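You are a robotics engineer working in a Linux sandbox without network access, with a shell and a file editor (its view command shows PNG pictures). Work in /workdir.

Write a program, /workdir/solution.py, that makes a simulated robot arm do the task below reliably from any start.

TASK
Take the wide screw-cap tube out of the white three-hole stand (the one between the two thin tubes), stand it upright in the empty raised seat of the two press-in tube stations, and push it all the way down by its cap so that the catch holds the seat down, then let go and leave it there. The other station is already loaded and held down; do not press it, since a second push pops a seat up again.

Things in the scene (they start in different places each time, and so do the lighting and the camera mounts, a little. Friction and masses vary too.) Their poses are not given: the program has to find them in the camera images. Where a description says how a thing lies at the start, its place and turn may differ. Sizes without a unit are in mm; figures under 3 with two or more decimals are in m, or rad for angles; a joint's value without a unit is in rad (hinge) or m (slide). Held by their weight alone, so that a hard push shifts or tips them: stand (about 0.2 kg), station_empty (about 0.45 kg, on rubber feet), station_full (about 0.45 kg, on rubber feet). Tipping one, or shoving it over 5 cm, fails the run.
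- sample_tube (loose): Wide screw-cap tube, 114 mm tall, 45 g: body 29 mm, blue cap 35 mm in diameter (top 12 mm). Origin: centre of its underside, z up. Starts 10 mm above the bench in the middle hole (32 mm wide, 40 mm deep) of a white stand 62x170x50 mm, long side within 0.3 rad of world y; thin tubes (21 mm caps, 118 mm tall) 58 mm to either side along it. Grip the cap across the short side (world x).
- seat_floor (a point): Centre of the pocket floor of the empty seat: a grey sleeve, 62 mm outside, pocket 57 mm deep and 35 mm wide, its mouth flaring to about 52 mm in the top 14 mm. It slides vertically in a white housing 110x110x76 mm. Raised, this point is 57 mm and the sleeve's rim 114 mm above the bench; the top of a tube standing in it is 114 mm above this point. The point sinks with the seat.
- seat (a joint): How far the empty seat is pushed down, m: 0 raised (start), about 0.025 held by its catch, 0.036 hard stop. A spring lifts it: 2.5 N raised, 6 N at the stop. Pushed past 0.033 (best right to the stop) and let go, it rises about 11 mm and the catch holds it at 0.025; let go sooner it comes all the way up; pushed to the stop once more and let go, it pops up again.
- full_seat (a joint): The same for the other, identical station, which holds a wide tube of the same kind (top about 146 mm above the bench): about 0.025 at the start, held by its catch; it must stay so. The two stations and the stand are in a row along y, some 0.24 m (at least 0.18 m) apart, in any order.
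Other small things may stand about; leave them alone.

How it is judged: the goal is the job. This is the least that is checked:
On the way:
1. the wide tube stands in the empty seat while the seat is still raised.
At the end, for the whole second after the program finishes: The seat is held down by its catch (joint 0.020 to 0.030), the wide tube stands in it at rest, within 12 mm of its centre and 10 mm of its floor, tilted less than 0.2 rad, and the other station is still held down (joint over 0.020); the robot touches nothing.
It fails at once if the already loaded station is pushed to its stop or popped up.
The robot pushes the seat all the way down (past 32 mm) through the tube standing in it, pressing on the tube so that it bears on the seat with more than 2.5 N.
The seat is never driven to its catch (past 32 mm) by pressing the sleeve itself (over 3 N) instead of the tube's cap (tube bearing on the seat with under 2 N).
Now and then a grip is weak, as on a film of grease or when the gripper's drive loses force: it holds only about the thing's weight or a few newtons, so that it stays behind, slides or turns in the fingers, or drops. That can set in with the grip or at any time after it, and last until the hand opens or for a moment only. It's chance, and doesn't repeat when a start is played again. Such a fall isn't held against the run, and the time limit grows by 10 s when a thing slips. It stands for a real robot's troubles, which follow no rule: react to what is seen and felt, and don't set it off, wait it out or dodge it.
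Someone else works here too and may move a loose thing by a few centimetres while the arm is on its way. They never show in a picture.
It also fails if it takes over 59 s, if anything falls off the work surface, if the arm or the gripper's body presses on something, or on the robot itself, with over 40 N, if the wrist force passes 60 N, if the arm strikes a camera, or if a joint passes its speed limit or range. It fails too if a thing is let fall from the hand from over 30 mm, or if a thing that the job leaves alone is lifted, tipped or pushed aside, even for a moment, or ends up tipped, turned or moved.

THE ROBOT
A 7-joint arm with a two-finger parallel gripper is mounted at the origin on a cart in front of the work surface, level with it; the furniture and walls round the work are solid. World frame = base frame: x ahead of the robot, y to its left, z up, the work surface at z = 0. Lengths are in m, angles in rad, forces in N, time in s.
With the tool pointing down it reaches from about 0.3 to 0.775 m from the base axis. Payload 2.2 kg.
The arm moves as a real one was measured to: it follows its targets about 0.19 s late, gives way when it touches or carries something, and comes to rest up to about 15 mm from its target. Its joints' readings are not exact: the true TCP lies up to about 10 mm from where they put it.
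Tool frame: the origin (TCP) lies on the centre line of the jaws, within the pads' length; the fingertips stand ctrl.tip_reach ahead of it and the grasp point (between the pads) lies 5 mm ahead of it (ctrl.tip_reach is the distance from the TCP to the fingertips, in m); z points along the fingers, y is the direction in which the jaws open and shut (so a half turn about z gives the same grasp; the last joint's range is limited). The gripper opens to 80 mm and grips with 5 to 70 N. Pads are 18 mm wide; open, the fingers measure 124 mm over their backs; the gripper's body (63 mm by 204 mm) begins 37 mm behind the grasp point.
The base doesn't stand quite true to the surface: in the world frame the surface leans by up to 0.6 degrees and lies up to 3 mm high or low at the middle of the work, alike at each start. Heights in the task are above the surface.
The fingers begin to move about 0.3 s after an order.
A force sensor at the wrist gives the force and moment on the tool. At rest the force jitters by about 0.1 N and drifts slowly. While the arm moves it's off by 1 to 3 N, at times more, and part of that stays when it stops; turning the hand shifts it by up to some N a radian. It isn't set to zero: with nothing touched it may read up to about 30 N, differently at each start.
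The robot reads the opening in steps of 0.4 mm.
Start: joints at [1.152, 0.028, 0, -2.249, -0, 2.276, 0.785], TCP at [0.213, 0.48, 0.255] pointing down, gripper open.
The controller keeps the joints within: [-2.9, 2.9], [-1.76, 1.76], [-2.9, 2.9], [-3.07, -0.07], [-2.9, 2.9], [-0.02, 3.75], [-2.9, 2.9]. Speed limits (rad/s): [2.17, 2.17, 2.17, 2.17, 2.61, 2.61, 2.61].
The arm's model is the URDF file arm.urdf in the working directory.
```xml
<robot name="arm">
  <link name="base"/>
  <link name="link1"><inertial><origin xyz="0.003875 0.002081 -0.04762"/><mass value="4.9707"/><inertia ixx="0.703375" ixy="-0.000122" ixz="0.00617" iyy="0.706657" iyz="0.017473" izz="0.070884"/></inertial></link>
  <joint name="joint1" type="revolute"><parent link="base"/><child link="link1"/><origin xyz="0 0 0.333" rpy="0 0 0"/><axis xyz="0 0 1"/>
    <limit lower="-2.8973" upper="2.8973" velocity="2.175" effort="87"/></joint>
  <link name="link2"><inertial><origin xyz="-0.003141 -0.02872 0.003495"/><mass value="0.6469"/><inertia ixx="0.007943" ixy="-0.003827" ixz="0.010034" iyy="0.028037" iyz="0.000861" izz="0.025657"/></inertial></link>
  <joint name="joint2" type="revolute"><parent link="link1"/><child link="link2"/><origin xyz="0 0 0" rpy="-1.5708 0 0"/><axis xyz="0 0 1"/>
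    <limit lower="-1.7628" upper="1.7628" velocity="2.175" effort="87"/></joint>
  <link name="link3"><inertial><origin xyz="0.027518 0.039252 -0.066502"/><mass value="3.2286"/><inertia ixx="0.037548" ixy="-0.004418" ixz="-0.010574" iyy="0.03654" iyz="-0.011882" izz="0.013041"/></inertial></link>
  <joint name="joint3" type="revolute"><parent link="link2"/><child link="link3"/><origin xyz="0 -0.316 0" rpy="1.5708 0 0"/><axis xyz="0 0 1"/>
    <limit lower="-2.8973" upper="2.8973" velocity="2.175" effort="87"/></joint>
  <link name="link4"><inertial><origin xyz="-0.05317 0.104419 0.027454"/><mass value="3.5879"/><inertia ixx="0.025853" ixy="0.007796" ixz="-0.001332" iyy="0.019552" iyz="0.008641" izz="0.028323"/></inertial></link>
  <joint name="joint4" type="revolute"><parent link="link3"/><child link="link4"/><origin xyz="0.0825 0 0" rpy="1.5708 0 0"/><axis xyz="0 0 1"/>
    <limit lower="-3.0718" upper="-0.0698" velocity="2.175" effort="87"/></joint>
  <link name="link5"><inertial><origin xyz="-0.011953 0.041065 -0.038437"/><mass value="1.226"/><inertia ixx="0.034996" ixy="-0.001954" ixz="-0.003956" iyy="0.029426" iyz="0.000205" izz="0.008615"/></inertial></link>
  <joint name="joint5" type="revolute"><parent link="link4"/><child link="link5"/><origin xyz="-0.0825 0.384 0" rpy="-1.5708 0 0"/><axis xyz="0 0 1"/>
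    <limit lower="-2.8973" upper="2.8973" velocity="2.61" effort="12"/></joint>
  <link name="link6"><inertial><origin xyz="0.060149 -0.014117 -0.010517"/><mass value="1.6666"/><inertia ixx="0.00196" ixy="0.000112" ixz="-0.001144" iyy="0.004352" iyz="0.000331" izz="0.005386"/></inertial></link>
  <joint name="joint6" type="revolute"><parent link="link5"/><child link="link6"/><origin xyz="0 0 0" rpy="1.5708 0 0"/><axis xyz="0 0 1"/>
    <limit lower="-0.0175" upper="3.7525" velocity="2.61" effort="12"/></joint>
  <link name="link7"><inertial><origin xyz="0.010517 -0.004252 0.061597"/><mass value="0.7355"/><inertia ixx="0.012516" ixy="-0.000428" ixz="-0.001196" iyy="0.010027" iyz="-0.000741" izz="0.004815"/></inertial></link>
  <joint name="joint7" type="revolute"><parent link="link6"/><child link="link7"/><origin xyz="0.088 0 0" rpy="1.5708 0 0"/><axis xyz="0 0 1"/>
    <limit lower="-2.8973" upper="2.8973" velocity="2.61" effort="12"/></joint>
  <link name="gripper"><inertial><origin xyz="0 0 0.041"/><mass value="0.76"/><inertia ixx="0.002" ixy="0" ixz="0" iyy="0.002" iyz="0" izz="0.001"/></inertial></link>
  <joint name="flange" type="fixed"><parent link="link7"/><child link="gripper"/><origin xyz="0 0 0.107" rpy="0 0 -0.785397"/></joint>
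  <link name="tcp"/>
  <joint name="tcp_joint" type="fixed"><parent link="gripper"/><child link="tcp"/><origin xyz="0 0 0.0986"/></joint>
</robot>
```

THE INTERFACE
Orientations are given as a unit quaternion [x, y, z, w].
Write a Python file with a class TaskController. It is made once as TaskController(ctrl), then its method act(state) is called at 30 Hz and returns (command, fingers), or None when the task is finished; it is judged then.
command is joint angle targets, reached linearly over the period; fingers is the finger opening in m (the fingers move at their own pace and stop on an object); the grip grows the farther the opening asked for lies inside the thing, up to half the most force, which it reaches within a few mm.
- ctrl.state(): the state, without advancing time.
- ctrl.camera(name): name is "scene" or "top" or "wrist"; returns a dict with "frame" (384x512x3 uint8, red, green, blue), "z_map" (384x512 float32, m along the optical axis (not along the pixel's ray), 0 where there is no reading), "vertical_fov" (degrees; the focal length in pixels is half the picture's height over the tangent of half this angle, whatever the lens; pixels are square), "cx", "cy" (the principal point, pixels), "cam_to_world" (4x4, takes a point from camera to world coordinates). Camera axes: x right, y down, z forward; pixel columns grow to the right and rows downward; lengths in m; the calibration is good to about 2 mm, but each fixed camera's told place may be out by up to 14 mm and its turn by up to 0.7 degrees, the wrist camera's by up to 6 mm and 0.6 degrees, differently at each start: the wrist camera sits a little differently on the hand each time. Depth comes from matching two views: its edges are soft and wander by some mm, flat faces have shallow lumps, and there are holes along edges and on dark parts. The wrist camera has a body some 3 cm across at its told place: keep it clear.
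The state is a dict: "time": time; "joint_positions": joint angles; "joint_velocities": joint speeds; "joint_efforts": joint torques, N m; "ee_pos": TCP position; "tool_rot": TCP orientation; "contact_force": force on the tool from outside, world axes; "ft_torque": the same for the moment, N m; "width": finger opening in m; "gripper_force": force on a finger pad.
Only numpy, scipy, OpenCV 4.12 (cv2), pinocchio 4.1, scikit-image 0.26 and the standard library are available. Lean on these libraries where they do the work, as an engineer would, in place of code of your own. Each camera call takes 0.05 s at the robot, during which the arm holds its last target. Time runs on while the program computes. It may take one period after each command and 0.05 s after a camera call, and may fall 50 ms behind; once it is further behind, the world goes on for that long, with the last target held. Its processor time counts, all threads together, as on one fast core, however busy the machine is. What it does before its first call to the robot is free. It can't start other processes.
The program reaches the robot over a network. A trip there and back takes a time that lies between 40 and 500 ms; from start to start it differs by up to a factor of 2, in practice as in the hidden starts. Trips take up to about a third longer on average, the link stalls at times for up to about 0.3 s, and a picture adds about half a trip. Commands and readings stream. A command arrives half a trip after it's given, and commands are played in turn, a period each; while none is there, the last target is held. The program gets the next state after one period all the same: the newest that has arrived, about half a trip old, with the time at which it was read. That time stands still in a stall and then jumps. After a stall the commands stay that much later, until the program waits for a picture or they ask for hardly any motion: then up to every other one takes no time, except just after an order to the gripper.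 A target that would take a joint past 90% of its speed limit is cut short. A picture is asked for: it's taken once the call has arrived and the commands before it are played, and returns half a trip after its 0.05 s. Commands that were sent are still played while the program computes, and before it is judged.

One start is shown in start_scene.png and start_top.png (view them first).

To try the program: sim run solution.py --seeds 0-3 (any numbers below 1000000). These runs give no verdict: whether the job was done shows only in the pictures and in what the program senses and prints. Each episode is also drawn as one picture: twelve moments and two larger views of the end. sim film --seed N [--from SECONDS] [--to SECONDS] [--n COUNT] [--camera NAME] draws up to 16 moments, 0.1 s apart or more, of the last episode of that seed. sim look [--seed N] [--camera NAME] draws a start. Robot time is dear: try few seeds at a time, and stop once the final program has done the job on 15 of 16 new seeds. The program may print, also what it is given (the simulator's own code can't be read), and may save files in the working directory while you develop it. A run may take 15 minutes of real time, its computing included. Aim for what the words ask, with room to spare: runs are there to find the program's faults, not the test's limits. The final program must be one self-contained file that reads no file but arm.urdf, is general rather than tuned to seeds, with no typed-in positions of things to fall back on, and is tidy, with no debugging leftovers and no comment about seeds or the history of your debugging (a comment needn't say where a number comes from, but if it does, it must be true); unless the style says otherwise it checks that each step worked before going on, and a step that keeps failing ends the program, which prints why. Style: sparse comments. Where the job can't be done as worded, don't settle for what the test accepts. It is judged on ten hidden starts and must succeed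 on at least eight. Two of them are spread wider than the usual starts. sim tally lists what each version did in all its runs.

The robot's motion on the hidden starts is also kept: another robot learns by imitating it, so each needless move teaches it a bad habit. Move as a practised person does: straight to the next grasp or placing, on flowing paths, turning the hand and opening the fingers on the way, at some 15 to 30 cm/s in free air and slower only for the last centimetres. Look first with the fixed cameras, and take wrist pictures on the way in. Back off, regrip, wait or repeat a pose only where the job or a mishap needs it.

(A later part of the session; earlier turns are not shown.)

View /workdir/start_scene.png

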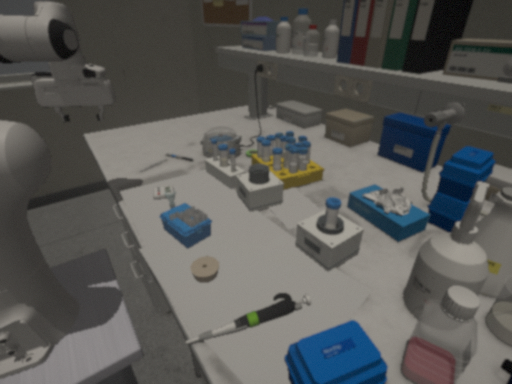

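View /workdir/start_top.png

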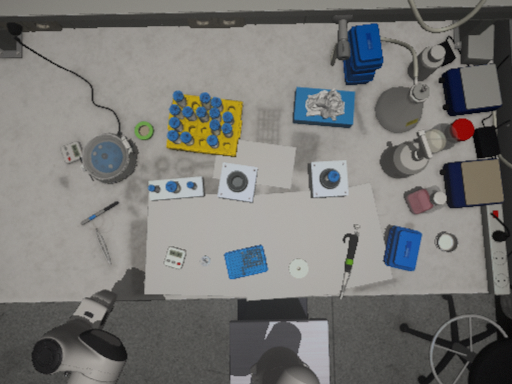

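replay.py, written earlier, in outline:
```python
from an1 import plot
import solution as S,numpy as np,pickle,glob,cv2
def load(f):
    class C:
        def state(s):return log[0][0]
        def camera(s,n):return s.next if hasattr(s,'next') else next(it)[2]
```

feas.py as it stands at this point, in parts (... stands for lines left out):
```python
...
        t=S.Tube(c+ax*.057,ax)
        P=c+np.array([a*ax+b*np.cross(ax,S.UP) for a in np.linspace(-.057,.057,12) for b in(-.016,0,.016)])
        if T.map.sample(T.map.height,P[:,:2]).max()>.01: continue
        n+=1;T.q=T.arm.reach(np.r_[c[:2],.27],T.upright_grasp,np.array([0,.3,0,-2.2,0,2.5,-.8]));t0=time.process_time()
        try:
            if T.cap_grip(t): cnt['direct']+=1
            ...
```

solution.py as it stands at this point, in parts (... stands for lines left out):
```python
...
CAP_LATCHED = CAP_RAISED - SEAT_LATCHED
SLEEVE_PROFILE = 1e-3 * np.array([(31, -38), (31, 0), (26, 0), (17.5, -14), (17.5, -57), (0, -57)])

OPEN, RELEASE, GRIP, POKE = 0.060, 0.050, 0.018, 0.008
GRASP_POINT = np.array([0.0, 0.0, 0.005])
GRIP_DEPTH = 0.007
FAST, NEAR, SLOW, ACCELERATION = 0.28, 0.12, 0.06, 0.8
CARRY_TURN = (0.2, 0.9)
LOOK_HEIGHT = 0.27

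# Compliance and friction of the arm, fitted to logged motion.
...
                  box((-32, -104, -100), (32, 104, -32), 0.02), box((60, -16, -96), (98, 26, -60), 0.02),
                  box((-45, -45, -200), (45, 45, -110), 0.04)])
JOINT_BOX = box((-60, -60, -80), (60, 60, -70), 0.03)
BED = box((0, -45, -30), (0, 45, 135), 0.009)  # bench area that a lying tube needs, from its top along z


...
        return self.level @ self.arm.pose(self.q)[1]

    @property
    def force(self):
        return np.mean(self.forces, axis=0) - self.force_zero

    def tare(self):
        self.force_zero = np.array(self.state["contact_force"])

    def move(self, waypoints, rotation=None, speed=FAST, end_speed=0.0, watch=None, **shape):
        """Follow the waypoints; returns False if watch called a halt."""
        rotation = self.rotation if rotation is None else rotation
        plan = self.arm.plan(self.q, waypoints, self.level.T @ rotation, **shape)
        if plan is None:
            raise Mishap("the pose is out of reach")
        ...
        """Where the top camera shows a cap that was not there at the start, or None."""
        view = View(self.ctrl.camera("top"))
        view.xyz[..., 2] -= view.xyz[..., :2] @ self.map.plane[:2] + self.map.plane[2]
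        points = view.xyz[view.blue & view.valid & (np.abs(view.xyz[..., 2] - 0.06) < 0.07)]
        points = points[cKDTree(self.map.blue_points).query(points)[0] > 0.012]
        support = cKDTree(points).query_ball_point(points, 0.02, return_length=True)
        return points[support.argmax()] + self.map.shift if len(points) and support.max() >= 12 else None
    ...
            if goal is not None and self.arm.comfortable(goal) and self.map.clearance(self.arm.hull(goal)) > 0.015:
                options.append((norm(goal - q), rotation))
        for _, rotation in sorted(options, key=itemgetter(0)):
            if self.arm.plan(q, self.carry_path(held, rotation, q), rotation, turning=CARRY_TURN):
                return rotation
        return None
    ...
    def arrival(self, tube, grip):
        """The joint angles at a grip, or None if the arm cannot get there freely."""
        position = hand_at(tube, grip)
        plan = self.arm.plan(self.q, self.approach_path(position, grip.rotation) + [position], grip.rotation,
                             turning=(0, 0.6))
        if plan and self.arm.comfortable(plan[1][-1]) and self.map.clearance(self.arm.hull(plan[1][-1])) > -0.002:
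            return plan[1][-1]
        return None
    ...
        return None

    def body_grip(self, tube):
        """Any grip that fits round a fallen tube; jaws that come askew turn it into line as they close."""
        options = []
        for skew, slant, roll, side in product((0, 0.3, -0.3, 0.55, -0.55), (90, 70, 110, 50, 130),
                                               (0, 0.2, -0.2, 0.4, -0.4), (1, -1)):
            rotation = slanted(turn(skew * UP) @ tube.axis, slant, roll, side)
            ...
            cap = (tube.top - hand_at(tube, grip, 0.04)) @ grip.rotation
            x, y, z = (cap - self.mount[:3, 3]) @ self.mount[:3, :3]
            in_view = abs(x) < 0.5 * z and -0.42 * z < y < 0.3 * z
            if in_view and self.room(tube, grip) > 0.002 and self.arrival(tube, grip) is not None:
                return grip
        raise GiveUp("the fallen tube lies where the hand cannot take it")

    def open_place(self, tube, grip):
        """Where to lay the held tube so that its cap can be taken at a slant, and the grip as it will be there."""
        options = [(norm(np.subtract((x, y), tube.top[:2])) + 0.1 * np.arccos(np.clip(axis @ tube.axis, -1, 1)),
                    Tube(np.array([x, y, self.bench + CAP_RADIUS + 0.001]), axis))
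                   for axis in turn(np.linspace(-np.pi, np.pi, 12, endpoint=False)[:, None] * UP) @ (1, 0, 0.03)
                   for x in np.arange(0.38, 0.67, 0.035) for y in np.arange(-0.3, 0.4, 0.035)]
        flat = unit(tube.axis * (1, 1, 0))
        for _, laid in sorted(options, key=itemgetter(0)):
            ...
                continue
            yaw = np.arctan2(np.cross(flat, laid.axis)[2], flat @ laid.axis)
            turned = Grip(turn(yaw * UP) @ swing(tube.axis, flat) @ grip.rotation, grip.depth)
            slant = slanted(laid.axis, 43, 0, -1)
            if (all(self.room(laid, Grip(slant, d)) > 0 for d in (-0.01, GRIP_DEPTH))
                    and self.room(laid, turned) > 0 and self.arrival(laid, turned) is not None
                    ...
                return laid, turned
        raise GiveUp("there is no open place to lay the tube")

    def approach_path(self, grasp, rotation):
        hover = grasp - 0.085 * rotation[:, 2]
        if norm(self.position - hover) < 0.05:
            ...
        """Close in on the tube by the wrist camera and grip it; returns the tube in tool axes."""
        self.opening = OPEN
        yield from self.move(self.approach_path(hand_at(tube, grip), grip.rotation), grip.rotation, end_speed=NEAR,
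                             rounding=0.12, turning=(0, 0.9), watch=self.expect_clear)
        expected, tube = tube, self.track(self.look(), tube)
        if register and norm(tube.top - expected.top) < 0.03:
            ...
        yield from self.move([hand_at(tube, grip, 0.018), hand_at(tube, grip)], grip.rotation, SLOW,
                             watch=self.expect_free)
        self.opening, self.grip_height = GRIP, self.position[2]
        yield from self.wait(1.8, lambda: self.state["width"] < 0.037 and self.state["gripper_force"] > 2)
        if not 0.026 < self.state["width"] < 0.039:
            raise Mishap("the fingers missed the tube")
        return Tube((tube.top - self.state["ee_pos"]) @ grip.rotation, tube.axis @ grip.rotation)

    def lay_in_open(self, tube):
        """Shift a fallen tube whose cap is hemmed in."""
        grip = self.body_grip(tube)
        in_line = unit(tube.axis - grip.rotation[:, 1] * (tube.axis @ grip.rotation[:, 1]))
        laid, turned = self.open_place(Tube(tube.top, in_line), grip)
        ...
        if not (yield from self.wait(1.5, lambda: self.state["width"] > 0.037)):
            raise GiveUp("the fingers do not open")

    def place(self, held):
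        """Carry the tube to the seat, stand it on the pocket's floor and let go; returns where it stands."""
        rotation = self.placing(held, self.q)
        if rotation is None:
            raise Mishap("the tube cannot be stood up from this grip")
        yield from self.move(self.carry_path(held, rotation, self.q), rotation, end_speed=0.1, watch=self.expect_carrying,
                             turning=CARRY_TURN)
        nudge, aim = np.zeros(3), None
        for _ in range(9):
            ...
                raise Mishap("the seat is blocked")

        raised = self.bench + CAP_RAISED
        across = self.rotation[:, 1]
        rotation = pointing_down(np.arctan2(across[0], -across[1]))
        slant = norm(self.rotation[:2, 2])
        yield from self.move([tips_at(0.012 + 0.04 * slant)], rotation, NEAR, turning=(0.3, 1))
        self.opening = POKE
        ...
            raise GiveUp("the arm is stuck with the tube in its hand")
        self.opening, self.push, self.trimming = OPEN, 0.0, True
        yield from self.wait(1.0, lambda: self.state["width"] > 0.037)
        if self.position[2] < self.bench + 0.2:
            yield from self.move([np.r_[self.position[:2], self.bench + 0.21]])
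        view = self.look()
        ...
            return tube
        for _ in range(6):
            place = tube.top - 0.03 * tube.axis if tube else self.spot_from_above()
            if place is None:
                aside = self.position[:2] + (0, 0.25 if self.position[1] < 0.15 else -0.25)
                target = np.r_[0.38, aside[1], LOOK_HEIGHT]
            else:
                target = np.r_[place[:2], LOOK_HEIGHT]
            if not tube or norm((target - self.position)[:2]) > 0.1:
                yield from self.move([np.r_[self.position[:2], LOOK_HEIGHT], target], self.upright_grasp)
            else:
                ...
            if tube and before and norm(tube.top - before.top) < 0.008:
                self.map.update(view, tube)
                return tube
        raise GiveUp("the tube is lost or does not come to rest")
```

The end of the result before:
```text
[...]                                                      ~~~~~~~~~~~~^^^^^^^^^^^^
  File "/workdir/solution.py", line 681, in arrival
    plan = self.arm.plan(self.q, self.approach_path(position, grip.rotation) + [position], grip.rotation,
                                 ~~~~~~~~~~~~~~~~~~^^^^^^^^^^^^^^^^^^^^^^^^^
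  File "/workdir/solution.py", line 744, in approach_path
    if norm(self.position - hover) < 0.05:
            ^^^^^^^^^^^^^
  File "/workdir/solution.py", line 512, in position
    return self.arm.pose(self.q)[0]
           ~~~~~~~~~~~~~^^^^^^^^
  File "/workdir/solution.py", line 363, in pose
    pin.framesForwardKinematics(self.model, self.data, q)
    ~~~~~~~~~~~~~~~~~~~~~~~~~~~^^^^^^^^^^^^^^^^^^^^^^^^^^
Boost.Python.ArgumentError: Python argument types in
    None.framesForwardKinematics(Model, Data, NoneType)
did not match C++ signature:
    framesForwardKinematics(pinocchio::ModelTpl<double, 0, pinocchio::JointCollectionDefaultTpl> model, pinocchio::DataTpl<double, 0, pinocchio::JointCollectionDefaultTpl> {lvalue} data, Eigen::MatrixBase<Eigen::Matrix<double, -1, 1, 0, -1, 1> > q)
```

```bash
cd /workdir; python3 - <<'E'
s=open('solution.py').read()
a='''            if place is None:
                aside = self.position[:2] + (0, 0.25 if self.position[1] < 0.15 else -0.25)
                target = np.r_[0.38, aside[1], LOOK_HEIGHT]
            else:
                target = np.r_[place[:2], LOOK_HEIGHT]
'''
b='''            if place is None:  # the arm may hide it from the top camera
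                place = np.array([0.38, self.position[1] + (0.25 if self.position[1] < 0.15 else -0.25)])
            target = np.r_[unit(place[:2]) * np.clip(norm(place[:2]), 0.36, 0.7), LOOK_HEIGHT]
'''
assert a in s
open('solution.py','w').write(s.replace(a,b))
E
sed -i 's/np.r_\[c\[:2\],.27\]/np.r_[S.unit(c[:2])*min(.7,S.norm(c[:2])),.27]/' feas.py; OMP_NUM_THREADS=1 python3 feas.py
```

```text

 [('direct', 7), ('the fallen tube lies where the hand cannot take it', 13), ('there is no open place to lay the tube', 70)] 0.42825783807777756 0.9553269909999997
```

```bash
cd /workdir; sed -i 's/slanted(laid.axis, 43, 0, -1)/slanted(laid.axis, 43, 0, 1)/' solution.py;  OMP_NUM_THREADS=1 python3 feas.py
```

```text
0.07 [520.  -55.   18.5] [ 0.5 -0.9  0. ] 0.2;0.03 [485.  -55.   18.5] [-0.5  0.9  0. ] 1.4;0.05 [485.  -55.   18.5] [-0.5  0.9  0. ] 0.5;0.05 [555.  -90.   18.5] [-1. -0.  0.] 0.2;0.07 [485.  -90.   18.5] [-0.9 -0.5  0. ] 0.3;0.07 [485.  -55.   18.5] [-0.5  0.9  0. ] 0.4;0.05 [485.  -90.   18.5] [0.9 0.5 0. ] 0.2;0.05 [520.  -90.   18.5] [-1. -0.  0.] 0.3;0.05 [555.  -90.   18.5] [-1. -0.  0.] 0.2;0.07 [520.  -90.   18.5] [-1. -0.  0.] 0.4;0.03 [450.  -55.   18.5] [0. 1. 0.] 1.3;0.03 [520.  -55.   18.5] [ 0.5 -0.9  0. ] 0.3;0.05 [450.  -90.   18.5] [ 0. -1.  0.] 0.3;0.05 [450.  -55.   18.5] [0. 1. 0.] 0.3;0.03 [520.  120.   18.5] [-0.5 -0.9  0. ] 0.2;0.03 [520.  120.   18.5] [-0.5 -0.9  0. ] 0.3;0.03 [520.  120.   18.5] [-0.5 -0.9  0. ] 0.4;0.07 [485.  120.   18.5] [0. 1. 0.] 0.4;0.05 [ 415.  -125.    18.5] [ 0. -1.  0.] 0.7;0.07 [ 450.  -125.    18.5] [ 0. -1.  0.] 0.4;0.07 [ 450.  -160.    18.5] [ 0. -1.  0.] 0.5;0.05 [ 450.  -160.    18.5] [ 0. -1.  0.] 0.6;0.03 [ 450.  -160.    18.5] [ 0. -1.  0.] 0.5;0.03 [ 450.  -125.    18.5] [ 0. -1.  0.] 0.4;0.05 [ 450.  -160.    18.5] [ 0. -1.  0.] 0.5;0.05 [ 415.  -125.    18.5] [ 0. -1.  0.] 0.6;0.05 [ 450.  -160.    18.5] [ 0. -1.  0.] 0.4;0.09 [ 450.  -125.    18.5] [-0.9  0.5  0. ] 0.4;0.03 [450.  -90.   18.5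] [ 0. -1.  0.] 0.3;0.05 [ 450.  -160.    18.5] [ 0. -1.  0.] 0.7;0.07 [660.   50.   18.5] [ 0.5 -0.9  0. ] 0.3;0.05 [660.   50.   18.5] [ 0.5 -0.9  0. ] 0.2;0.09 [660.   15.   18.5] [ 0.5 -0.9  0. ] 0.2;0.03 [450.  365.   18.5] [0. 1. 0.] 0.4;0.05 [ 415.  -160.    18.5] [ 0. -1.  0.] 0.5;0.03 [ 415.  -125.    18.5] [ 0. -1.  0.] 0.2;0.09 [625.   85.   18.5] [ 0.5 -0.9  0. ] 0.4;0.09 [625.   85.   18.5] [ 0.5 -0.9  0. ] 0.2;0.03 [ 415.  -125.    18.5] [ 0. -1.  0.] 0.5;0.05 [ 415.  -160.    18.5] [ 0. -1.  0.] 0.4;0.05 [ 415.  -160.    18.5] [ 0. -1.  0.] 0.3;0.03 [ 415.  -125.    18.5] [ 0. -1.  0.] 0.2;0.05 [660.  -20.   18.5] [ 0. -1.  0.] 0.3;0.05 [660.  -20.   18.5] [ 0. -1.  0.] 0.3;0.03 [ 415.  -125.    18.5] [ 0. -1.  0.] 0.6;0.05 [660.  -20.   18.5] [ 0. -1.  0.] 0.3;0.05 [660.  -20.   18.5] [ 0. -1.  0.] 0.4;0.03 [ 415.  -160.    18.5] [ 0. -1.  0.] 0.3;0.07 [ 450.  -125.    18.5] [ 0.5 -0.9  0. ] 0.3;0.05 [660.  -20.   18.5] [ 0. -1.  0.] 0.3;0.05 [660.  -20.   18.5] [ 0. -1.  0.] 0.3;
 [('direct', 7), ('relocate', 51), ('the fallen tube lies where the hand cannot take it', 13), ('there is no open place to lay the tube', 19)] 0.3680965346888888 1.411046859
```

```bash
cd /workdir; sed -i 's/BED = box((0, -45, -30), (0, 45, 135), 0.009)/BED = box((0, -36, -20), (0, 36, 128), 0.009)/; s/np.linspace(-np.pi, np.pi, 12, endpoint=False)\[:, None\] \* UP) @ (1, 0, 0.03)/np.linspace(-np.pi, np.pi, 16, endpoint=False)[:, None] * UP) @ (1, 0, 0.03)/; s/np.arange(0.38, 0.67, 0.035) for y in np.arange(-0.3, 0.4, 0.035)/np.arange(0.38, 0.72, 0.03) for y in np.arange(-0.3, 0.45, 0.03)/; s/self.room(tube, grip) > 0.002 and/self.room(tube, grip) > 0 and/' solution.py;  OMP_NUM_THREADS=1 python3 feas.py | tail -1
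mk(){ (cat solution.py dbg_tail.py; echo "US=$1"; cat drop_tail.py) > drop.py; }; mk "[0.2]"; sim run drop.py --seeds 5,7,8
```

```text
 [('direct', 7), ('relocate', 64), ('the fallen tube lies where the hand cannot take it', 11), ('there is no open place to lay the tube', 8)] 0.5579795649000001 2.1245248400000003
seed 5: stopped at 0.00 s: the program stopped with an error, or used up its computing time (0.0 s)
  peaks (forces smoothed over 0.04 s; joint_speed as a share of its limit): {'wrist_N': 0.0, 'joint_speed': 0.0}
  printed:
    Traceback (most recent call last):
      File "/workdir/drop.py", line 1005, in <module>
        _sp=TaskController.spot;_sa=TaskController.spot_from_above;_pl=TaskController.placing;_gr=TaskController.grasping
                                                                                                  ^^^^^^^^^^^^^^^^^^^^^^^
    AttributeError: type object 'TaskController' has no attribute 'grasping'
seed 7: stopped at 0.00 s: the program stopped with an error, or used up its computing time (0.0 s)
  peaks (forces smoothed over 0.04 s; joint_speed as a share of its limit): {'wrist_N': 0.0, 'joint_speed': 0.0}
  printed:
    Traceback (most recent call last):
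      File "/workdir/drop.py", line 1005, in <module>
        _sp=TaskController.spot;_sa=TaskController.spot_from_above;_pl=TaskController.placing;_gr=TaskController.grasping
                                                                                                  ^^^^^^^^^^^^^^^^^^^^^^^
    AttributeError: type object 'TaskController' has no attribute 'grasping'
seed 8: stopped at 0.00 s: the program stopped with an error, or used up its computing time (0.0 s)
  peaks (forces smoothed over 0.04 s; joint_speed as a share of its limit): {'wrist_N': 0.0, 'joint_speed': 0.0}
  printed:
    Traceback (most recent call last):
      File "/workdir/drop.py", line 1005, in <module>
        _sp=TaskController.spot;_sa=TaskController.spot_from_above;_pl=TaskController.placing;_gr=TaskController.grasping
                                                                                                  ^^^^^^^^^^^^^^^^^^^^^^^
    AttributeError: type object 'TaskController' has no attribute 'grasping'
3 run
```

```bash
cd /workdir; sed -i 's/TaskController.grasping/TaskController.cap_grip/g; s/print(.grasp z.*;return r/print("cap grip",r and _r(r.rotation[:,2]));return r/' drop_tail.py
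mk(){ (cat solution.py dbg_tail.py; echo "US=$1"; cat drop_tail.py) > drop.py; }; mk "[0.2]"; python3 -c "import drop" && sim run drop.py --seeds 5,7,8
```

```text
seed 5: ran (33.42 s, 0.8 s of it while the program computed)
  peaks (forces smoothed over 0.04 s; joint_speed as a share of its limit): {'wrist_N': 3.29, 'joint_speed': 0.54}
  printed:
    cap grip [0.0, 0.0, -1000.0]
    3.24 track [636.2, 47.1, 128.1] [-0.4, -0.5] h 123.4 hand [620.2, 63.8, 234.4]
    3.92 track [636.6, 47.9, 128.1] [1.2, -0.7] h 123.3 hand [636.1, 47.8, 175.0]
    drop at 0.2
    Mishap at 7.1 s: the tube slipped out of the fingers.
    8.01 spot ([664.5, -179.2, 20.3], [540.1, -841.1, 27.9])
    9.02 spot ([663.8, -180.9, 21.5], [531.4, -846.7, 27.4])
    cap grip None
    cap grip [-237.2, 572.6, -785.3]
    11.65 track [664.5, -180.2, 20.9] [535.5, -844.0] h 17.3 hand [668.6, -174.6, 139.0]
    12.31 track [665.5, -179.8, 20.8] [538.3, -842.1] h 17.4 hand [663.6, -166.9, 78.9]
    19.27 spot ([453.8, 54.7, 19.1], [104.8, -993.9, 33.4])
    19.69 spot ([453.6, 54.5, 19.1], [99.7, -994.5, 31.3])
    cap grip None
    cap grip [-237.2, 572.6, -785.3]
    20.94 track [451.8, 53.3, 17.9] [108.2, -993.8] h 16.6 hand [483.4, 40.2, 130.5]
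    21.62 track [452.8, 54.1, 17.7] [112.8, -993.3] h 16.7 hand [471.1, 54.1, 63.4]
    26.27 spot None
    above [921.5, -581.3, 65.9]
    29.53 spot None
    above [924.3, -585.1, 57.9]
    30.05 spot None
    above [926.4, -583.6, 61.6]
    30.55 spot None
    above [926.1, -583.3, 62.2]
    31.02 spot None
    above [926.0, -583.0, 62.7]
    31.48 spot None
    above [921.9, -581.8, 64.7]
    31.96 spot None
    Giving up: the tube is lost or does not come to rest.
    data/run_443020.pkl
seed 7: ran (37.13 s, 0.92 s of it while the program computed)
  peaks (forces smoothed over 0.04 s; joint_speed as a share of its limit): {'wrist_N': 3.52, 'joint_speed': 0.54}
  printed:
    cap grip [0.0, 0.0, -1000.0]
    3.02 track [524.5, 17.2, 126.9] [2.5, -8.0] h 123.4 hand [514.0, 36.1, 235.1]
    3.71 track [525.0, 17.9, 126.8] [-3.7, -5.8] h 123.3 hand [524.8, 18.0, 180.0]
    drop at 0.2
    Mishap at 6.8 s: the tube slipped out of the fingers.
    7.75 spot ([691.0, -172.2, 21.9], [833.7, -551.4, 29.8])
    8.18 spot ([691.0, -171.8, 22.1], [837.5, -545.6, 31.1])
    cap grip None
    cap grip None
    cap grip None
    cap grip None
    cap grip None
    cap grip [-0.0, -619.8, -785.3]
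    11.34 track [698.7, -165.7, 21.4] [836.5, -547.0] h 17.3 hand [610.6, -108.8, 145.2]
    12.27 track [698.9, -164.6, 21.2] [840.0, -541.6] h 17.5 hand [622.5, -112.7, 75.8]
    18.82 spot ([660.3, -31.3, 19.7], [-256.5, 966.1, 27.9])
    19.27 spot ([660.2, -31.5, 19.7], [-256.8, 966.1, 27.4])
    cap grip None
    cap grip [-0.0, -619.8, -785.3]
    20.29 track [661.9, -31.3, 20.8] [-261.1, 964.9] h 17.4 hand [675.1, -80.4, 147.9]
    20.98 track [662.3, -30.6, 20.7] [-267.0, 963.3] h 17.3 hand [674.2, -80.3, 80.6]
    25.5 spot ([678.0, -31.3, 21.2], [-6.6, 999.6, 28.7])
    25.96 spot ([677.8, -31.3, 21.3], [-6.2, 999.6, 26.9])
    cap grip [3.9, -621.9, -783.1]
    27.26 track [682.1, -30.2, 23.6] [-6.0, 999.6] h 17.1 hand [676.7, 15.8, 129.1]
    27.99 track [682.6, -30.0, 23.7] [-8.4, 999.5] h 17.4 hand [681.4, -0.5, 70.1]
    Mishap at 29.4 s: the pose is out of reach.
    31.11 spot ([680.1, -30.5, 24.1], [-10.4, 999.4, 33.2])
    31.55 spot None
    above [928.6, -578.7, 59.5]
    33.68 spot None
    above [928.6, -578.8, 59.4]
    34.2 spot None
    above [931.0, -577.8, 61.7]
    34.69 spot None
    above [928.9, -579.2, 58.5]
    35.21 spot None
    above [931.6, -578.5, 60.1]
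    35.73 spot None
    Giving up: the tube is lost or does not come to rest.
    data/run_461700.pkl
seed 8: ran (36.9 s, 0.44 s of it while the program computed)
  peaks (forces smoothed over 0.04 s; joint_speed as a share of its limit): {'wrist_N': 13.03, 'joint_speed': 0.55}; upsets: ['station_empty was moved 16 mm at 12.9 s']
  printed:
    cap grip [0.0, 0.0, -1000.0]
    3.31 track [614.3, 58.9, 128.5] [3.4, -11.0] h 123.1 hand [599.7, 70.9, 235.2]
    4.02 track [614.8, 59.7, 128.5] [-0.7, -6.1] h 123.0 hand [614.1, 59.3, 182.1]
    drop at 0.2
    Mishap at 7.2 s: the tube slipped out of the fingers.
    8.17 spot ([707.4, -121.2, 21.7], [944.9, -325.6, 33.4])
    9.47 spot ([709.4, -120.9, 23.4], [946.2, -321.5, 37.0])
    cap grip None
    cap grip None
    cap grip [-656.8, 272.0, -703.9]
    12.25 track [712.8, -116.3, 22.6] [948.6, -314.6] h 17.5 hand [659.0, -104.1, 138.3]
    12.99 track [713.7, -115.6, 22.4] [950.7, -308.2] h 17.5 hand [661.3, -99.8, 79.8]
    19.12 spot ([497.7, -62.0, 20.0], [925.2, -378.3, 29.6])
    19.57 spot ([497.3, -62.4, 20.1], [924.8, -379.4, 27.6])
    cap grip [-659.0, 270.4, -701.9]
    22.7 track [493.4, -67.3, 20.1] [928.2, -370.7] h 16.9 hand [549.8, -83.5, 115.1]
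    23.44 track [494.2, -67.1, 19.5] [926.8, -374.4] h 16.8 hand [528.7, -80.2, 60.7]
    27.48 held [-5.5, -0.2, 1.7] [-681.2, 5.5] -> [-3.9, -0.7, 3.9] [-681.8, -5.9] seat [549.5, -261.8, 118.5] [560.7, -246.5, 117.1]
    28.04 held [-3.9, -0.7, 3.9] [-681.8, -5.9] -> [-3.9, -0.8, 3.9] [-682.0, -8.1] seat [560.7, -246.5, 117.1] [560.2, -246.9, 116.6]
    32.26 track [559.9, -249.4, 175.0] [-3.6, -3.1] h 170.5 hand [558.3, -249.0, 220.9]
    35.48 track [560.6, -249.3, 149.7] [1.8, -3.8] h 145.7 hand [561.8, -248.1, 203.3]
    The tube stands in the seat and the catch holds.
    data/run_441716.pkl
seed 5 drawn, picture: /workdir/pics/film_29_5.png
seed 7 drawn, picture: /workdir/pics/film_29_7.png
seed 8 drawn, picture: /workdir/pics/film_29_8.png
3 run
```

```bash
cd /workdir; cat > rp2.py <<'E'
from replay import *
ims=[]
for f,shift in (('data/run_443020.pkl',0),('data/run_461700.pkl',0)):
    T,look,pics,log=load(f);top,ang=T.map.find_stand();T.map.forget(top);T.seat=T.map.find_seat();T.upright_grasp=S.pointing_down(np.pi/2+ang)
    t=T.track(look(2),S.Tube(top,S.UP));T.map.shift=t.top-top;T.seat+=T.map.shift
    for i in range(4,len(pics)):
        if pics[i][0]!='wrist': break
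        v=look(i);T.q=log[pics[i][1]-1][1];t=T.spot(v);print(i,[(p*1e3,round(T.map.novelty(p)*1e3)) for p in v.wide_caps()],t and t.top*1e3)
        if i in((5,9,12) if '443' in f else (9,13,17,18)): ims.append(pics[i][2]['frame'][...,::-1])
        if t and i in (5,9,13):
            T.map.update(v,t)
            for sl in (43,50):
                g=S.Grip(S.slanted(t.axis,sl,0,1),.007);P=S.hand_at(t,g)+S.HAND@g.rotation.T;c=P[:,2]-T.map.shift[2]-T.map.sample(T.map.height,P[:,:2]);q=T.arrival(t,g)
                print('   ',sl,T.room(t,g)*1e3,S.HAND[c.argmin()]*1e3,P[c.argmin()]*1e3,T.map.shift*1e3,T.bench,q, T.arm.reach(S.hand_at(t,g),g.rotation,T.q))
ims+=[ims[0]*0]*(8-len(ims));cv2.imwrite('m2.png',np.vstack([np.hstack(ims[:4]),np.hstack(ims[4:])]))
E
python3 rp2.py
```

View /workdir/m2.png

```text
4 [(array([ 638.5, -140.7,   90.2]), 121)] [ 644.6 -149.8   81.7]
5 [(array([ 659.1, -173.9,   34.2]), 119)] [ 664.5 -179.2   20.3]
    43 -9.715257763072513 [-32. 104. -66.] [ 787.7 -178.6   47.1] [ 2.2 -3.   4.1] 0.003213644790583642 None None
    50 3.4283331489533517 [-9. 44. 13.] [ 698.9 -151.3    8.2] [ 2.2 -3.   4.1] 0.003213644790583642 None [-0.3  1.4 -0.1 -0.6  0.5  1.4 -1.8]
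6 [(array([ 660.6, -174.5,   35.2]), 118), (array([ 920.1, -305. ,   32.7]), 58)] [ 663.8 -180.9   21.5]
7 [(array([ 664.2, -177.4,   27.5]), 114)] [ 664.5 -180.2   20.9]
8 [(array([ 665.5, -177.4,   26.4]), 113)] [ 665.5 -179.8   20.8]
9 [(array([454.6,  58.1,  27.3]), 56)] [453.8  54.7  19.1]
    43 -11.840136508969541 [ 10. -54. -12.] [399.9  51.   38. ] [ 2.2 -3.   4.1] 0.0021094241020743897 None [ 0.1  0.5 -0.2 -2.3  1.2  2.2 -2. ]
    50 -17.544368665385555 [  0. -54. -12.] [400.5  45.6  32.3] [ 2.2 -3.   4.1] 0.0021094241020743897 None [ 0.1  0.5 -0.2 -2.3  1.2  2.3 -1.9]
10 [(array([454.4,  58. ,  27.5]), 56)] [453.6  54.5  19.1]
11 [(array([454.6,  55.4,  22.9]), 56)] [451.8  53.3  17.9]
12 [(array([456.1,  55.8,  21.1]), 58)] None
13 [(array([312. ,  84.2,  50.1]), 1)] None
4 [(array([ 686.3, -168.8,   35.7]), 101)] [ 691.  -172.2   21.9]
5 [(array([ 686.4, -168.7,   35.8]), 100)] [ 691.  -171.8   22.1]
    43 -79.87326674139182 [-16.  -85.1 -32. ] [ 670.1 -259.8   36.6] [-0.2 -2.4  2.9] 0.004617644691222344 None None
    50 -75.40876222820806 [-16.  -85.1 -32. ] [ 668.4 -258.7   41.1] [-0.2 -2.4  2.9] 0.004617644691222344 None None
6 [(array([ 691.2, -162.5,   35.3]), 97)] [ 698.7 -165.7   21.4]
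7 [(array([ 691.8, -161.9,   35. ]), 96)] [ 698.9 -164.6   21.2]
8 [(array([664.1, -37.4,  33.6]), 141)] [660.3 -31.3  19.7]
9 [(array([663.8, -37.6,  33.8]), 141)] [660.2 -31.5  19.7]
    43 -28.780710851049953 [-32. 104. -32.] [549.  -17.8  22.7] [-0.2 -2.4  2.9] 0.002377806728620825 None None
    50 -20.288218214311016 [-32. 104. -32.] [549.2 -18.6  28.6] [-0.2 -2.4  2.9] 0.002377806728620825 None [ 1.1  1.5 -1.1 -1.7  0.9  2.5  1.9]
10 [(array([664.5, -36.7,  34.6]), 140)] [661.9 -31.3  20.8]
11 [(array([664.2, -34.3,  30.6]), 141)] [662.3 -30.6  20.7]
12 [(array([679.1, -36.1,  32.6]), 126)] [678.  -31.3  21.2]
13 [(array([678.7, -36.6,  33.6]), 127), (array([ 848.2, -241.9,   56. ]), 3)] [677.8 -31.3  21.3]
    43 4.227447796285212 [ -9. -22.  13.] [699.8 -37.5   9.1] [-0.2 -2.4  2.9] 0.004095125830215183 None None
    50 4.391516726245565 [ -9. -22.  13.] [699.8 -36.1   9.3] [-0.2 -2.4  2.9] 0.004095125830215183 None None
14 [(array([683. , -31.4,  27.3]), 124)] [682.1 -30.2  23.6]
15 [(array([683.1, -30.4,  25.6]), 124)] None
16 [(array([681.1, -34.2,  36.2]), 125)] [680.1 -30.5  24.1]
17 [(array([ 573. , -568.1,   55.5]), 3)] None
```

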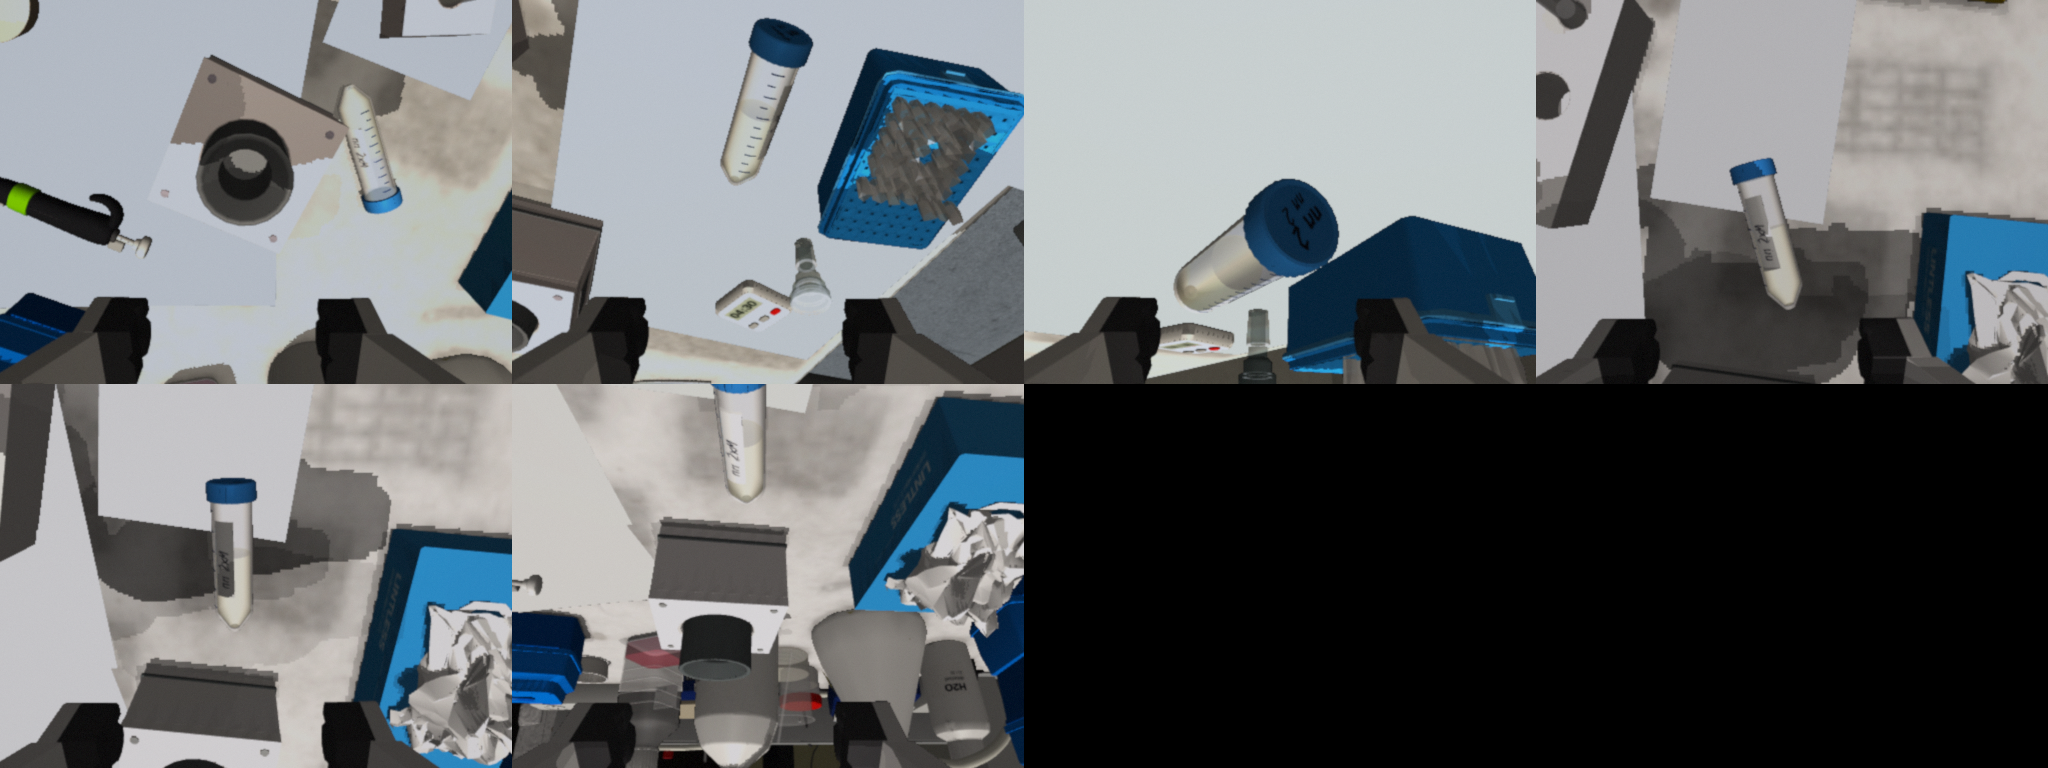

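```bash
cd /workdir; python3 - <<'E'
s=open('solution.py').read()
def rep(a,b):
    global s
    assert s.count(a)==1,a
    s=s.replace(a,b)
def between(a,b,new):
    global s
    i=s.index(a);j=s.index(b,i);s=s[:i]+new+s[j:]
rep('CARRY_TURN = (0.2, 0.9)\n','APPROACH = dict(rounding=0.12, turning=(0, 0.9))\nCARRY = dict(turning=(0.2, 0.9))\nSHIFT = dict(turning=(0.25, 0.7))\n')
rep('OPEN, RELEASE, GRIP, POKE = 0.060, 0.050, 0.018, 0.008','OPEN, GRIP, POKE = 0.060, 0.018, 0.008')
rep('''    def move(self, waypoints''','''    def plan(self, q, waypoints, rotation, **shape):
        return self.arm.plan(q, waypoints, self.level.T @ rotation, **shape)

    def move(self, waypoints''')
rep('plan = self.arm.plan(self.q, waypoints, self.level.T @ rotation, **shape)','plan = self.plan(self.q, waypoints, rotation, **shape)')
rep('self.arm.plan(q, self.carry_path(held, rotation, q), rotation, turning=CARRY_TURN)','self.plan(q, self.carry_path(held, rotation, q), rotation, **CARRY)')
rep('''end_speed=0.1, watch=self.expect_carrying,
                             turning=CARRY_TURN)''','''end_speed=0.1,
                             watch=self.expect_carrying, **CARRY)''')
rep('''        plan = self.arm.plan(self.q, self.approach_path(position, grip.rotation) + [position], grip.rotation,
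                             turning=(0, 0.6))
''','''        plan = self.plan(self.q, self.approach_path(position, grip.rotation), grip.rotation, **APPROACH)
        plan = plan and self.plan(plan[1][-1], [position], grip.rotation)
''')
rep('''                             rounding=0.12, turning=(0, 0.9), watch=self.expect_clear)''','''                             watch=self.expect_clear, **APPROACH)''')
rep('''"""Any grip that fits round a fallen tube; jaws that come askew turn it into line as they close."""''','''"""Any grip that fits round a fallen tube, if need be askew, and the joint angles there."""''')
rep('(0, 0.3, -0.3, 0.55, -0.55)','(0, 0.25, -0.25, 0.5, -0.5)')
rep('''            if in_view and self.room(tube, grip) > 0 and self.arrival(tube, grip) is not None:
                return grip
''','''            if in_view and self.room(tube, grip) > 0 and (q := self.arrival(tube, grip)) is not None:
                return grip, q
''')
between('    def open_place(','    def approach_path','''    def open_place(self, tube, grip, q):
        """The TCP position and rotation that lay the held tube where its cap can be taken at a slant."""
        flat = unit(tube.axis * (1, 1, 0))
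        yaws = np.linspace(-np.pi, np.pi, 16, endpoint=False)
        options = [(np.hypot(x - tube.top[0], y - tube.top[1]) + 0.08 * abs(yaw) + 2 * max(0, np.hypot(x, y) - 0.6),
                    x, y, yaw) for x, y, yaw in product(np.arange(0.38, 0.69, 0.03), np.arange(-0.3, 0.45, 0.03), yaws)]
        for _, x, y, yaw in sorted(options):
            spin = turn(yaw * UP)
            laid = Tube(np.array([x, y, self.bench + CAP_RADIUS + 0.001]), unit(spin @ flat + 0.03 * UP))
            if self.map.sample(self.map.height, (laid.top + BED @ slanted(laid.axis, 0, 0, 1).T)[:, :2]).max() > 0.006:
                continue
            turned = Grip(spin @ swing(tube.axis, flat) @ grip.rotation, grip.depth)
            regrip = Grip(slanted(laid.axis, 47, 0, 1), GRIP_DEPTH)
            strays = (Tube(laid.top + (dx, dy, 0), laid.axis) for dx, dy in product((0.008, -0.008), repeat=2))
            end = hand_at(laid, turned)
            if (all(self.room(stray, regrip) > 0 for stray in strays) and self.room(laid, turned) > 0
                    and self.plan(q, self.shift_path(q, end), turned.rotation, **SHIFT) and self.cap_grip(laid)):
                return end, turned.rotation
        raise GiveUp("there is no open place to lay the tube")

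    def shift_path(self, q, end):
        start = self.arm.pose(q)[0]
        height = self.map.highest_between(start, end, 0.1) + 0.07
        return [np.r_[start[:2], height], np.r_[end[:2], height], end + 0.02 * UP]

''')
between('        grip = self.body_grip(tube)','    def place(self','''        grip, q = self.body_grip(tube)
        end, rotation = self.open_place(tube, grip, q)
        yield from self.pick(tube, grip)
        yield from self.move(self.shift_path(self.q, end), rotation, end_speed=SLOW, watch=self.expect_carrying,
                             **SHIFT)
        self.tare()
        yield from self.move([end], rotation, 0.04, watch=lambda: self.force[2] > 5)
        yield from self.let_go()

    def let_go(self):
        width = self.state["width"]
        self.opening = width + 0.015
        if not (yield from self.wait(1.5, lambda: self.state["width"] > width + 0.002)):
            raise GiveUp("the fingers do not open")

''')
rep('''        yield from self.wait(1.8, lambda: self.state["width"] < 0.037 and self.state["gripper_force"] > 2)
        if not 0.026 < self.state["width"] < 0.039:''','''        widest = 0.038 + 0.03 * abs(tube.axis @ grip.rotation[:, 1])
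        yield from self.wait(1.8, lambda: self.state["width"] < widest and self.state["gripper_force"] > 2)
        if not 0.026 < self.state["width"] < widest:''')
rep('''        across = self.rotation[:, 1]
        rotation = pointing_down(np.arctan2(across[0], -across[1]))
''','''        rotation = self.straightened
''')
rep('''    @property
    def force(self):''','''    @property
    def straightened(self):
        """The hand pointing down, with the jaws' heading kept."""
        across = self.rotation[:, 1]
        return pointing_down(np.arctan2(across[0], -across[1]))

    @property
    def force(self):''')
rep('''        points = view.xyz[view.blue & view.valid & (np.abs(view.xyz[..., 2] - 0.06) < 0.07)]
''','''        reachable = np.abs(view.xyz - (0.55, 0, 0.06)) < (0.3, 0.6, 0.07)
        points = view.xyz[view.blue & view.valid & reachable.all(-1)]
''')
between('        if self.position[2] < self.bench + 0.2:','        raise GiveUp("the tube is lost','''        if self.rotation[2, 2] > -0.95:
            clear = self.position - 0.04 * self.rotation[:, 2]
            yield from self.move([clear, np.r_[self.position[:2], LOOK_HEIGHT]], self.straightened, turning=(0.3, 1))
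        elif self.position[2] < self.bench + 0.2:
            yield from self.move([np.r_[self.position[:2], self.bench + 0.21]])
        tube = self.spot(self.look())
        if tube and tube.axis[2] > 0.95:
            return tube
        for _ in range(6):
            place = tube.top - 0.03 * tube.axis if tube else self.spot_from_above()
            if place is None:  # the arm may hide it from the top camera
                place = np.array([0.38, self.position[1] + (0.25 if self.position[1] < 0.15 else -0.25)])
            target = np.r_[unit(place[:2]) * np.clip(norm(place[:2]), 0.36, 0.7), LOOK_HEIGHT]
            if not tube or norm((target - self.position)[:2]) > 0.08:
                yield from self.move([np.r_[self.position[:2], LOOK_HEIGHT], target], watch=self.expect_clear)
            else:
                yield from self.wait(0.2)
            view = self.look()
            before, tube = tube, self.spot(view)
            if tube and before and norm(tube.top - before.top) < 0.008:
                self.map.update(view, tube)
                return tube
''')
open('solution.py','w').write(s)
E
sed -i 's/g=T.body_grip(t);l,g2=T.open_place(t,g);cnt\[.relocate.\]+=1;print.*/g,q=T.body_grip(t);T.open_place(t,g,q);cnt["relocate"]+=1/' feas.py; OMP_NUM_THREADS=1 python3 feas.py | tail -1
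mk(){ (cat solution.py dbg_tail.py; echo "US=$1"; cat drop_tail.py) > drop.py; }; mk "[0.2]"; python3 -c "import drop" && sim run drop.py --seeds 5,7
```

```text
 [('direct', 9), ('relocate', 57), ('the fallen tube lies where the hand cannot take it', 14), ('there is no open place to lay the tube', 10)] 0.46788863634444416 2.452128489
seed 5: ran (42.42 s, 0.88 s of it while the program computed)
  peaks (forces smoothed over 0.04 s; joint_speed as a share of its limit): {'wrist_N': 21.63, 'joint_speed': 0.55}
  printed:
    cap grip [0.0, 0.0, -1000.0]
    3.24 track [636.2, 47.1, 128.1] [-0.4, -0.5] h 123.4 hand [620.2, 63.8, 234.4]
    3.92 track [636.6, 47.9, 128.1] [1.2, -0.7] h 123.3 hand [636.1, 47.8, 175.0]
    drop at 0.2
    Mishap at 7.1 s: the tube slipped out of the fingers.
    8.01 spot ([664.5, -179.2, 20.3], [540.1, -841.1, 27.9])
    8.97 spot ([663.6, -181.0, 21.6], [527.3, -849.1, 32.7])
    cap grip None
    cap grip None
    cap grip None
    cap grip None
    cap grip None
    cap grip [100.5, -611.3, -785.0]
    11.87 track [664.7, -180.0, 20.8] [539.0, -841.8] h 17.3 hand [666.3, -174.6, 137.8]
    12.53 track [665.5, -179.7, 20.8] [538.8, -841.7] h 17.5 hand [662.9, -167.4, 78.3]
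    19.45 spot ([500.0, 145.9, 20.9], [-167.4, 985.3, 32.8])
    19.89 spot ([500.2, 145.0, 21.3], [-160.8, 986.4, 34.1])
    cap grip [99.1, -608.3, -787.5]
    21.34 track [503.6, 148.7, 21.8] [-176.7, 983.7] h 17.0 hand [491.7, 193.2, 134.9]
    22.0 track [504.2, 149.4, 21.1] [-172.3, 984.5] h 17.0 hand [499.9, 177.8, 69.7]
    26.84 held [5.8, -0.0, 0.4] [767.3, -11.7] -> [5.8, -0.0, 0.4] [767.3, -11.7] seat [527.2, -146.0, 118.1] [525.9, -152.1, 108.4]
    27.48 held [5.8, -0.0, 0.4] [767.3, -11.7] -> [5.8, -0.0, 0.4] [767.3, -11.7] seat [525.9, -152.1, 108.4] [526.3, -151.1, 109.4]
    The tube caught in the seat's mouth.
    36.0 held [5.8, -0.0, 0.4] [767.3, -11.7] -> [5.8, -0.0, 0.4] [767.3, -11.7] seat [526.3, -151.1, 109.4] None
    The tube caught in the seat's mouth.
    Mishap at 40.8 s: the hand ran into something.
    Giving up: the arm is stuck with the tube in its hand.
    data/run_443020.pkl
seed 7: ran (43.66 s, 0.91 s of it while the program computed)
  peaks (forces smoothed over 0.04 s; joint_speed as a share of its limit): {'wrist_N': 11.71, 'joint_speed': 0.59}
  printed:
    cap grip [0.0, 0.0, -1000.0]
    3.02 track [524.5, 17.2, 126.9] [2.5, -8.0] h 123.4 hand [514.0, 36.1, 235.1]
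    3.71 track [525.0, 17.9, 126.8] [-3.7, -5.8] h 123.3 hand [524.8, 18.0, 180.0]
    drop at 0.2
    Mishap at 6.8 s: the tube slipped out of the fingers.
    7.75 spot ([691.0, -172.2, 21.9], [833.7, -551.4, 29.8])
    8.59 spot ([692.2, -171.9, 22.2], [832.2, -553.6, 31.8])
    cap grip None
    cap grip [-515.8, 343.1, -785.0]
    11.3 track [698.6, -164.6, 21.1] [838.0, -544.7] h 17.3 hand [594.4, -98.3, 140.8]
    12.24 track [699.0, -163.9, 20.9] [839.9, -541.9] h 17.5 hand [606.1, -101.9, 75.3]
    Mishap at 13.6 s: the pose is out of reach.
    15.63 spot ([695.0, -170.7, 21.9], [825.7, -563.0, 34.9])
    16.05 spot ([694.8, -170.7, 22.0], [830.3, -556.4, 32.4])
    cap grip None
    cap grip None
    cap grip None
    cap grip None
    cap grip [697.1, 137.6, -703.6]
    17.72 track [698.6, -166.6, 21.6] [832.6, -553.0] h 17.3 hand [615.1, -108.8, 139.4]
    18.36 track [698.6, -165.6, 21.3] [833.6, -551.4] h 17.6 hand [622.1, -112.3, 78.4]
    26.48 spot ([467.0, -149.6, 20.4], [-982.4, -183.9, 31.6])
    26.9 spot ([467.1, -150.1, 20.6], [-981.7, -187.9, 30.9])
    cap grip [607.8, 116.4, -785.5]
    29.17 track [468.3, -144.0, 18.6] [-982.0, -187.0] h 17.1 hand [421.6, -156.9, 129.9]
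    29.87 track [469.0, -144.3, 18.3] [-981.1, -191.3] h 17.0 hand [438.5, -151.2, 69.4]
    34.9 held [-5.4, 0.3, 0.3] [-767.2, 3.4] -> [-1.7, -0.4, 2.9] [-767.3, -10.0] seat [653.8, -241.4, 116.9] [648.7, -242.1, 116.9]
    35.35 held [-1.7, -0.4, 2.9] [-767.3, -10.0] -> [-2.1, -0.5, 2.7] [-768.1, -11.4] seat [648.7, -242.1, 116.9] [648.7, -241.4, 116.9]
    39.12 track [646.3, -245.4, 175.8] [-2.2, -7.2] h 171.0 hand [645.3, -245.8, 223.2]
    42.23 track [646.0, -245.7, 150.4] [-3.0, -7.9] h 146.2 hand [648.2, -243.8, 204.4]
    The tube stands in the seat and the catch holds.
    data/run_461700.pkl
seed 5 drawn, picture: /workdir/pics/film_31_5.png
seed 7 drawn, picture: /workdir/pics/film_31_7.png
2 run
```

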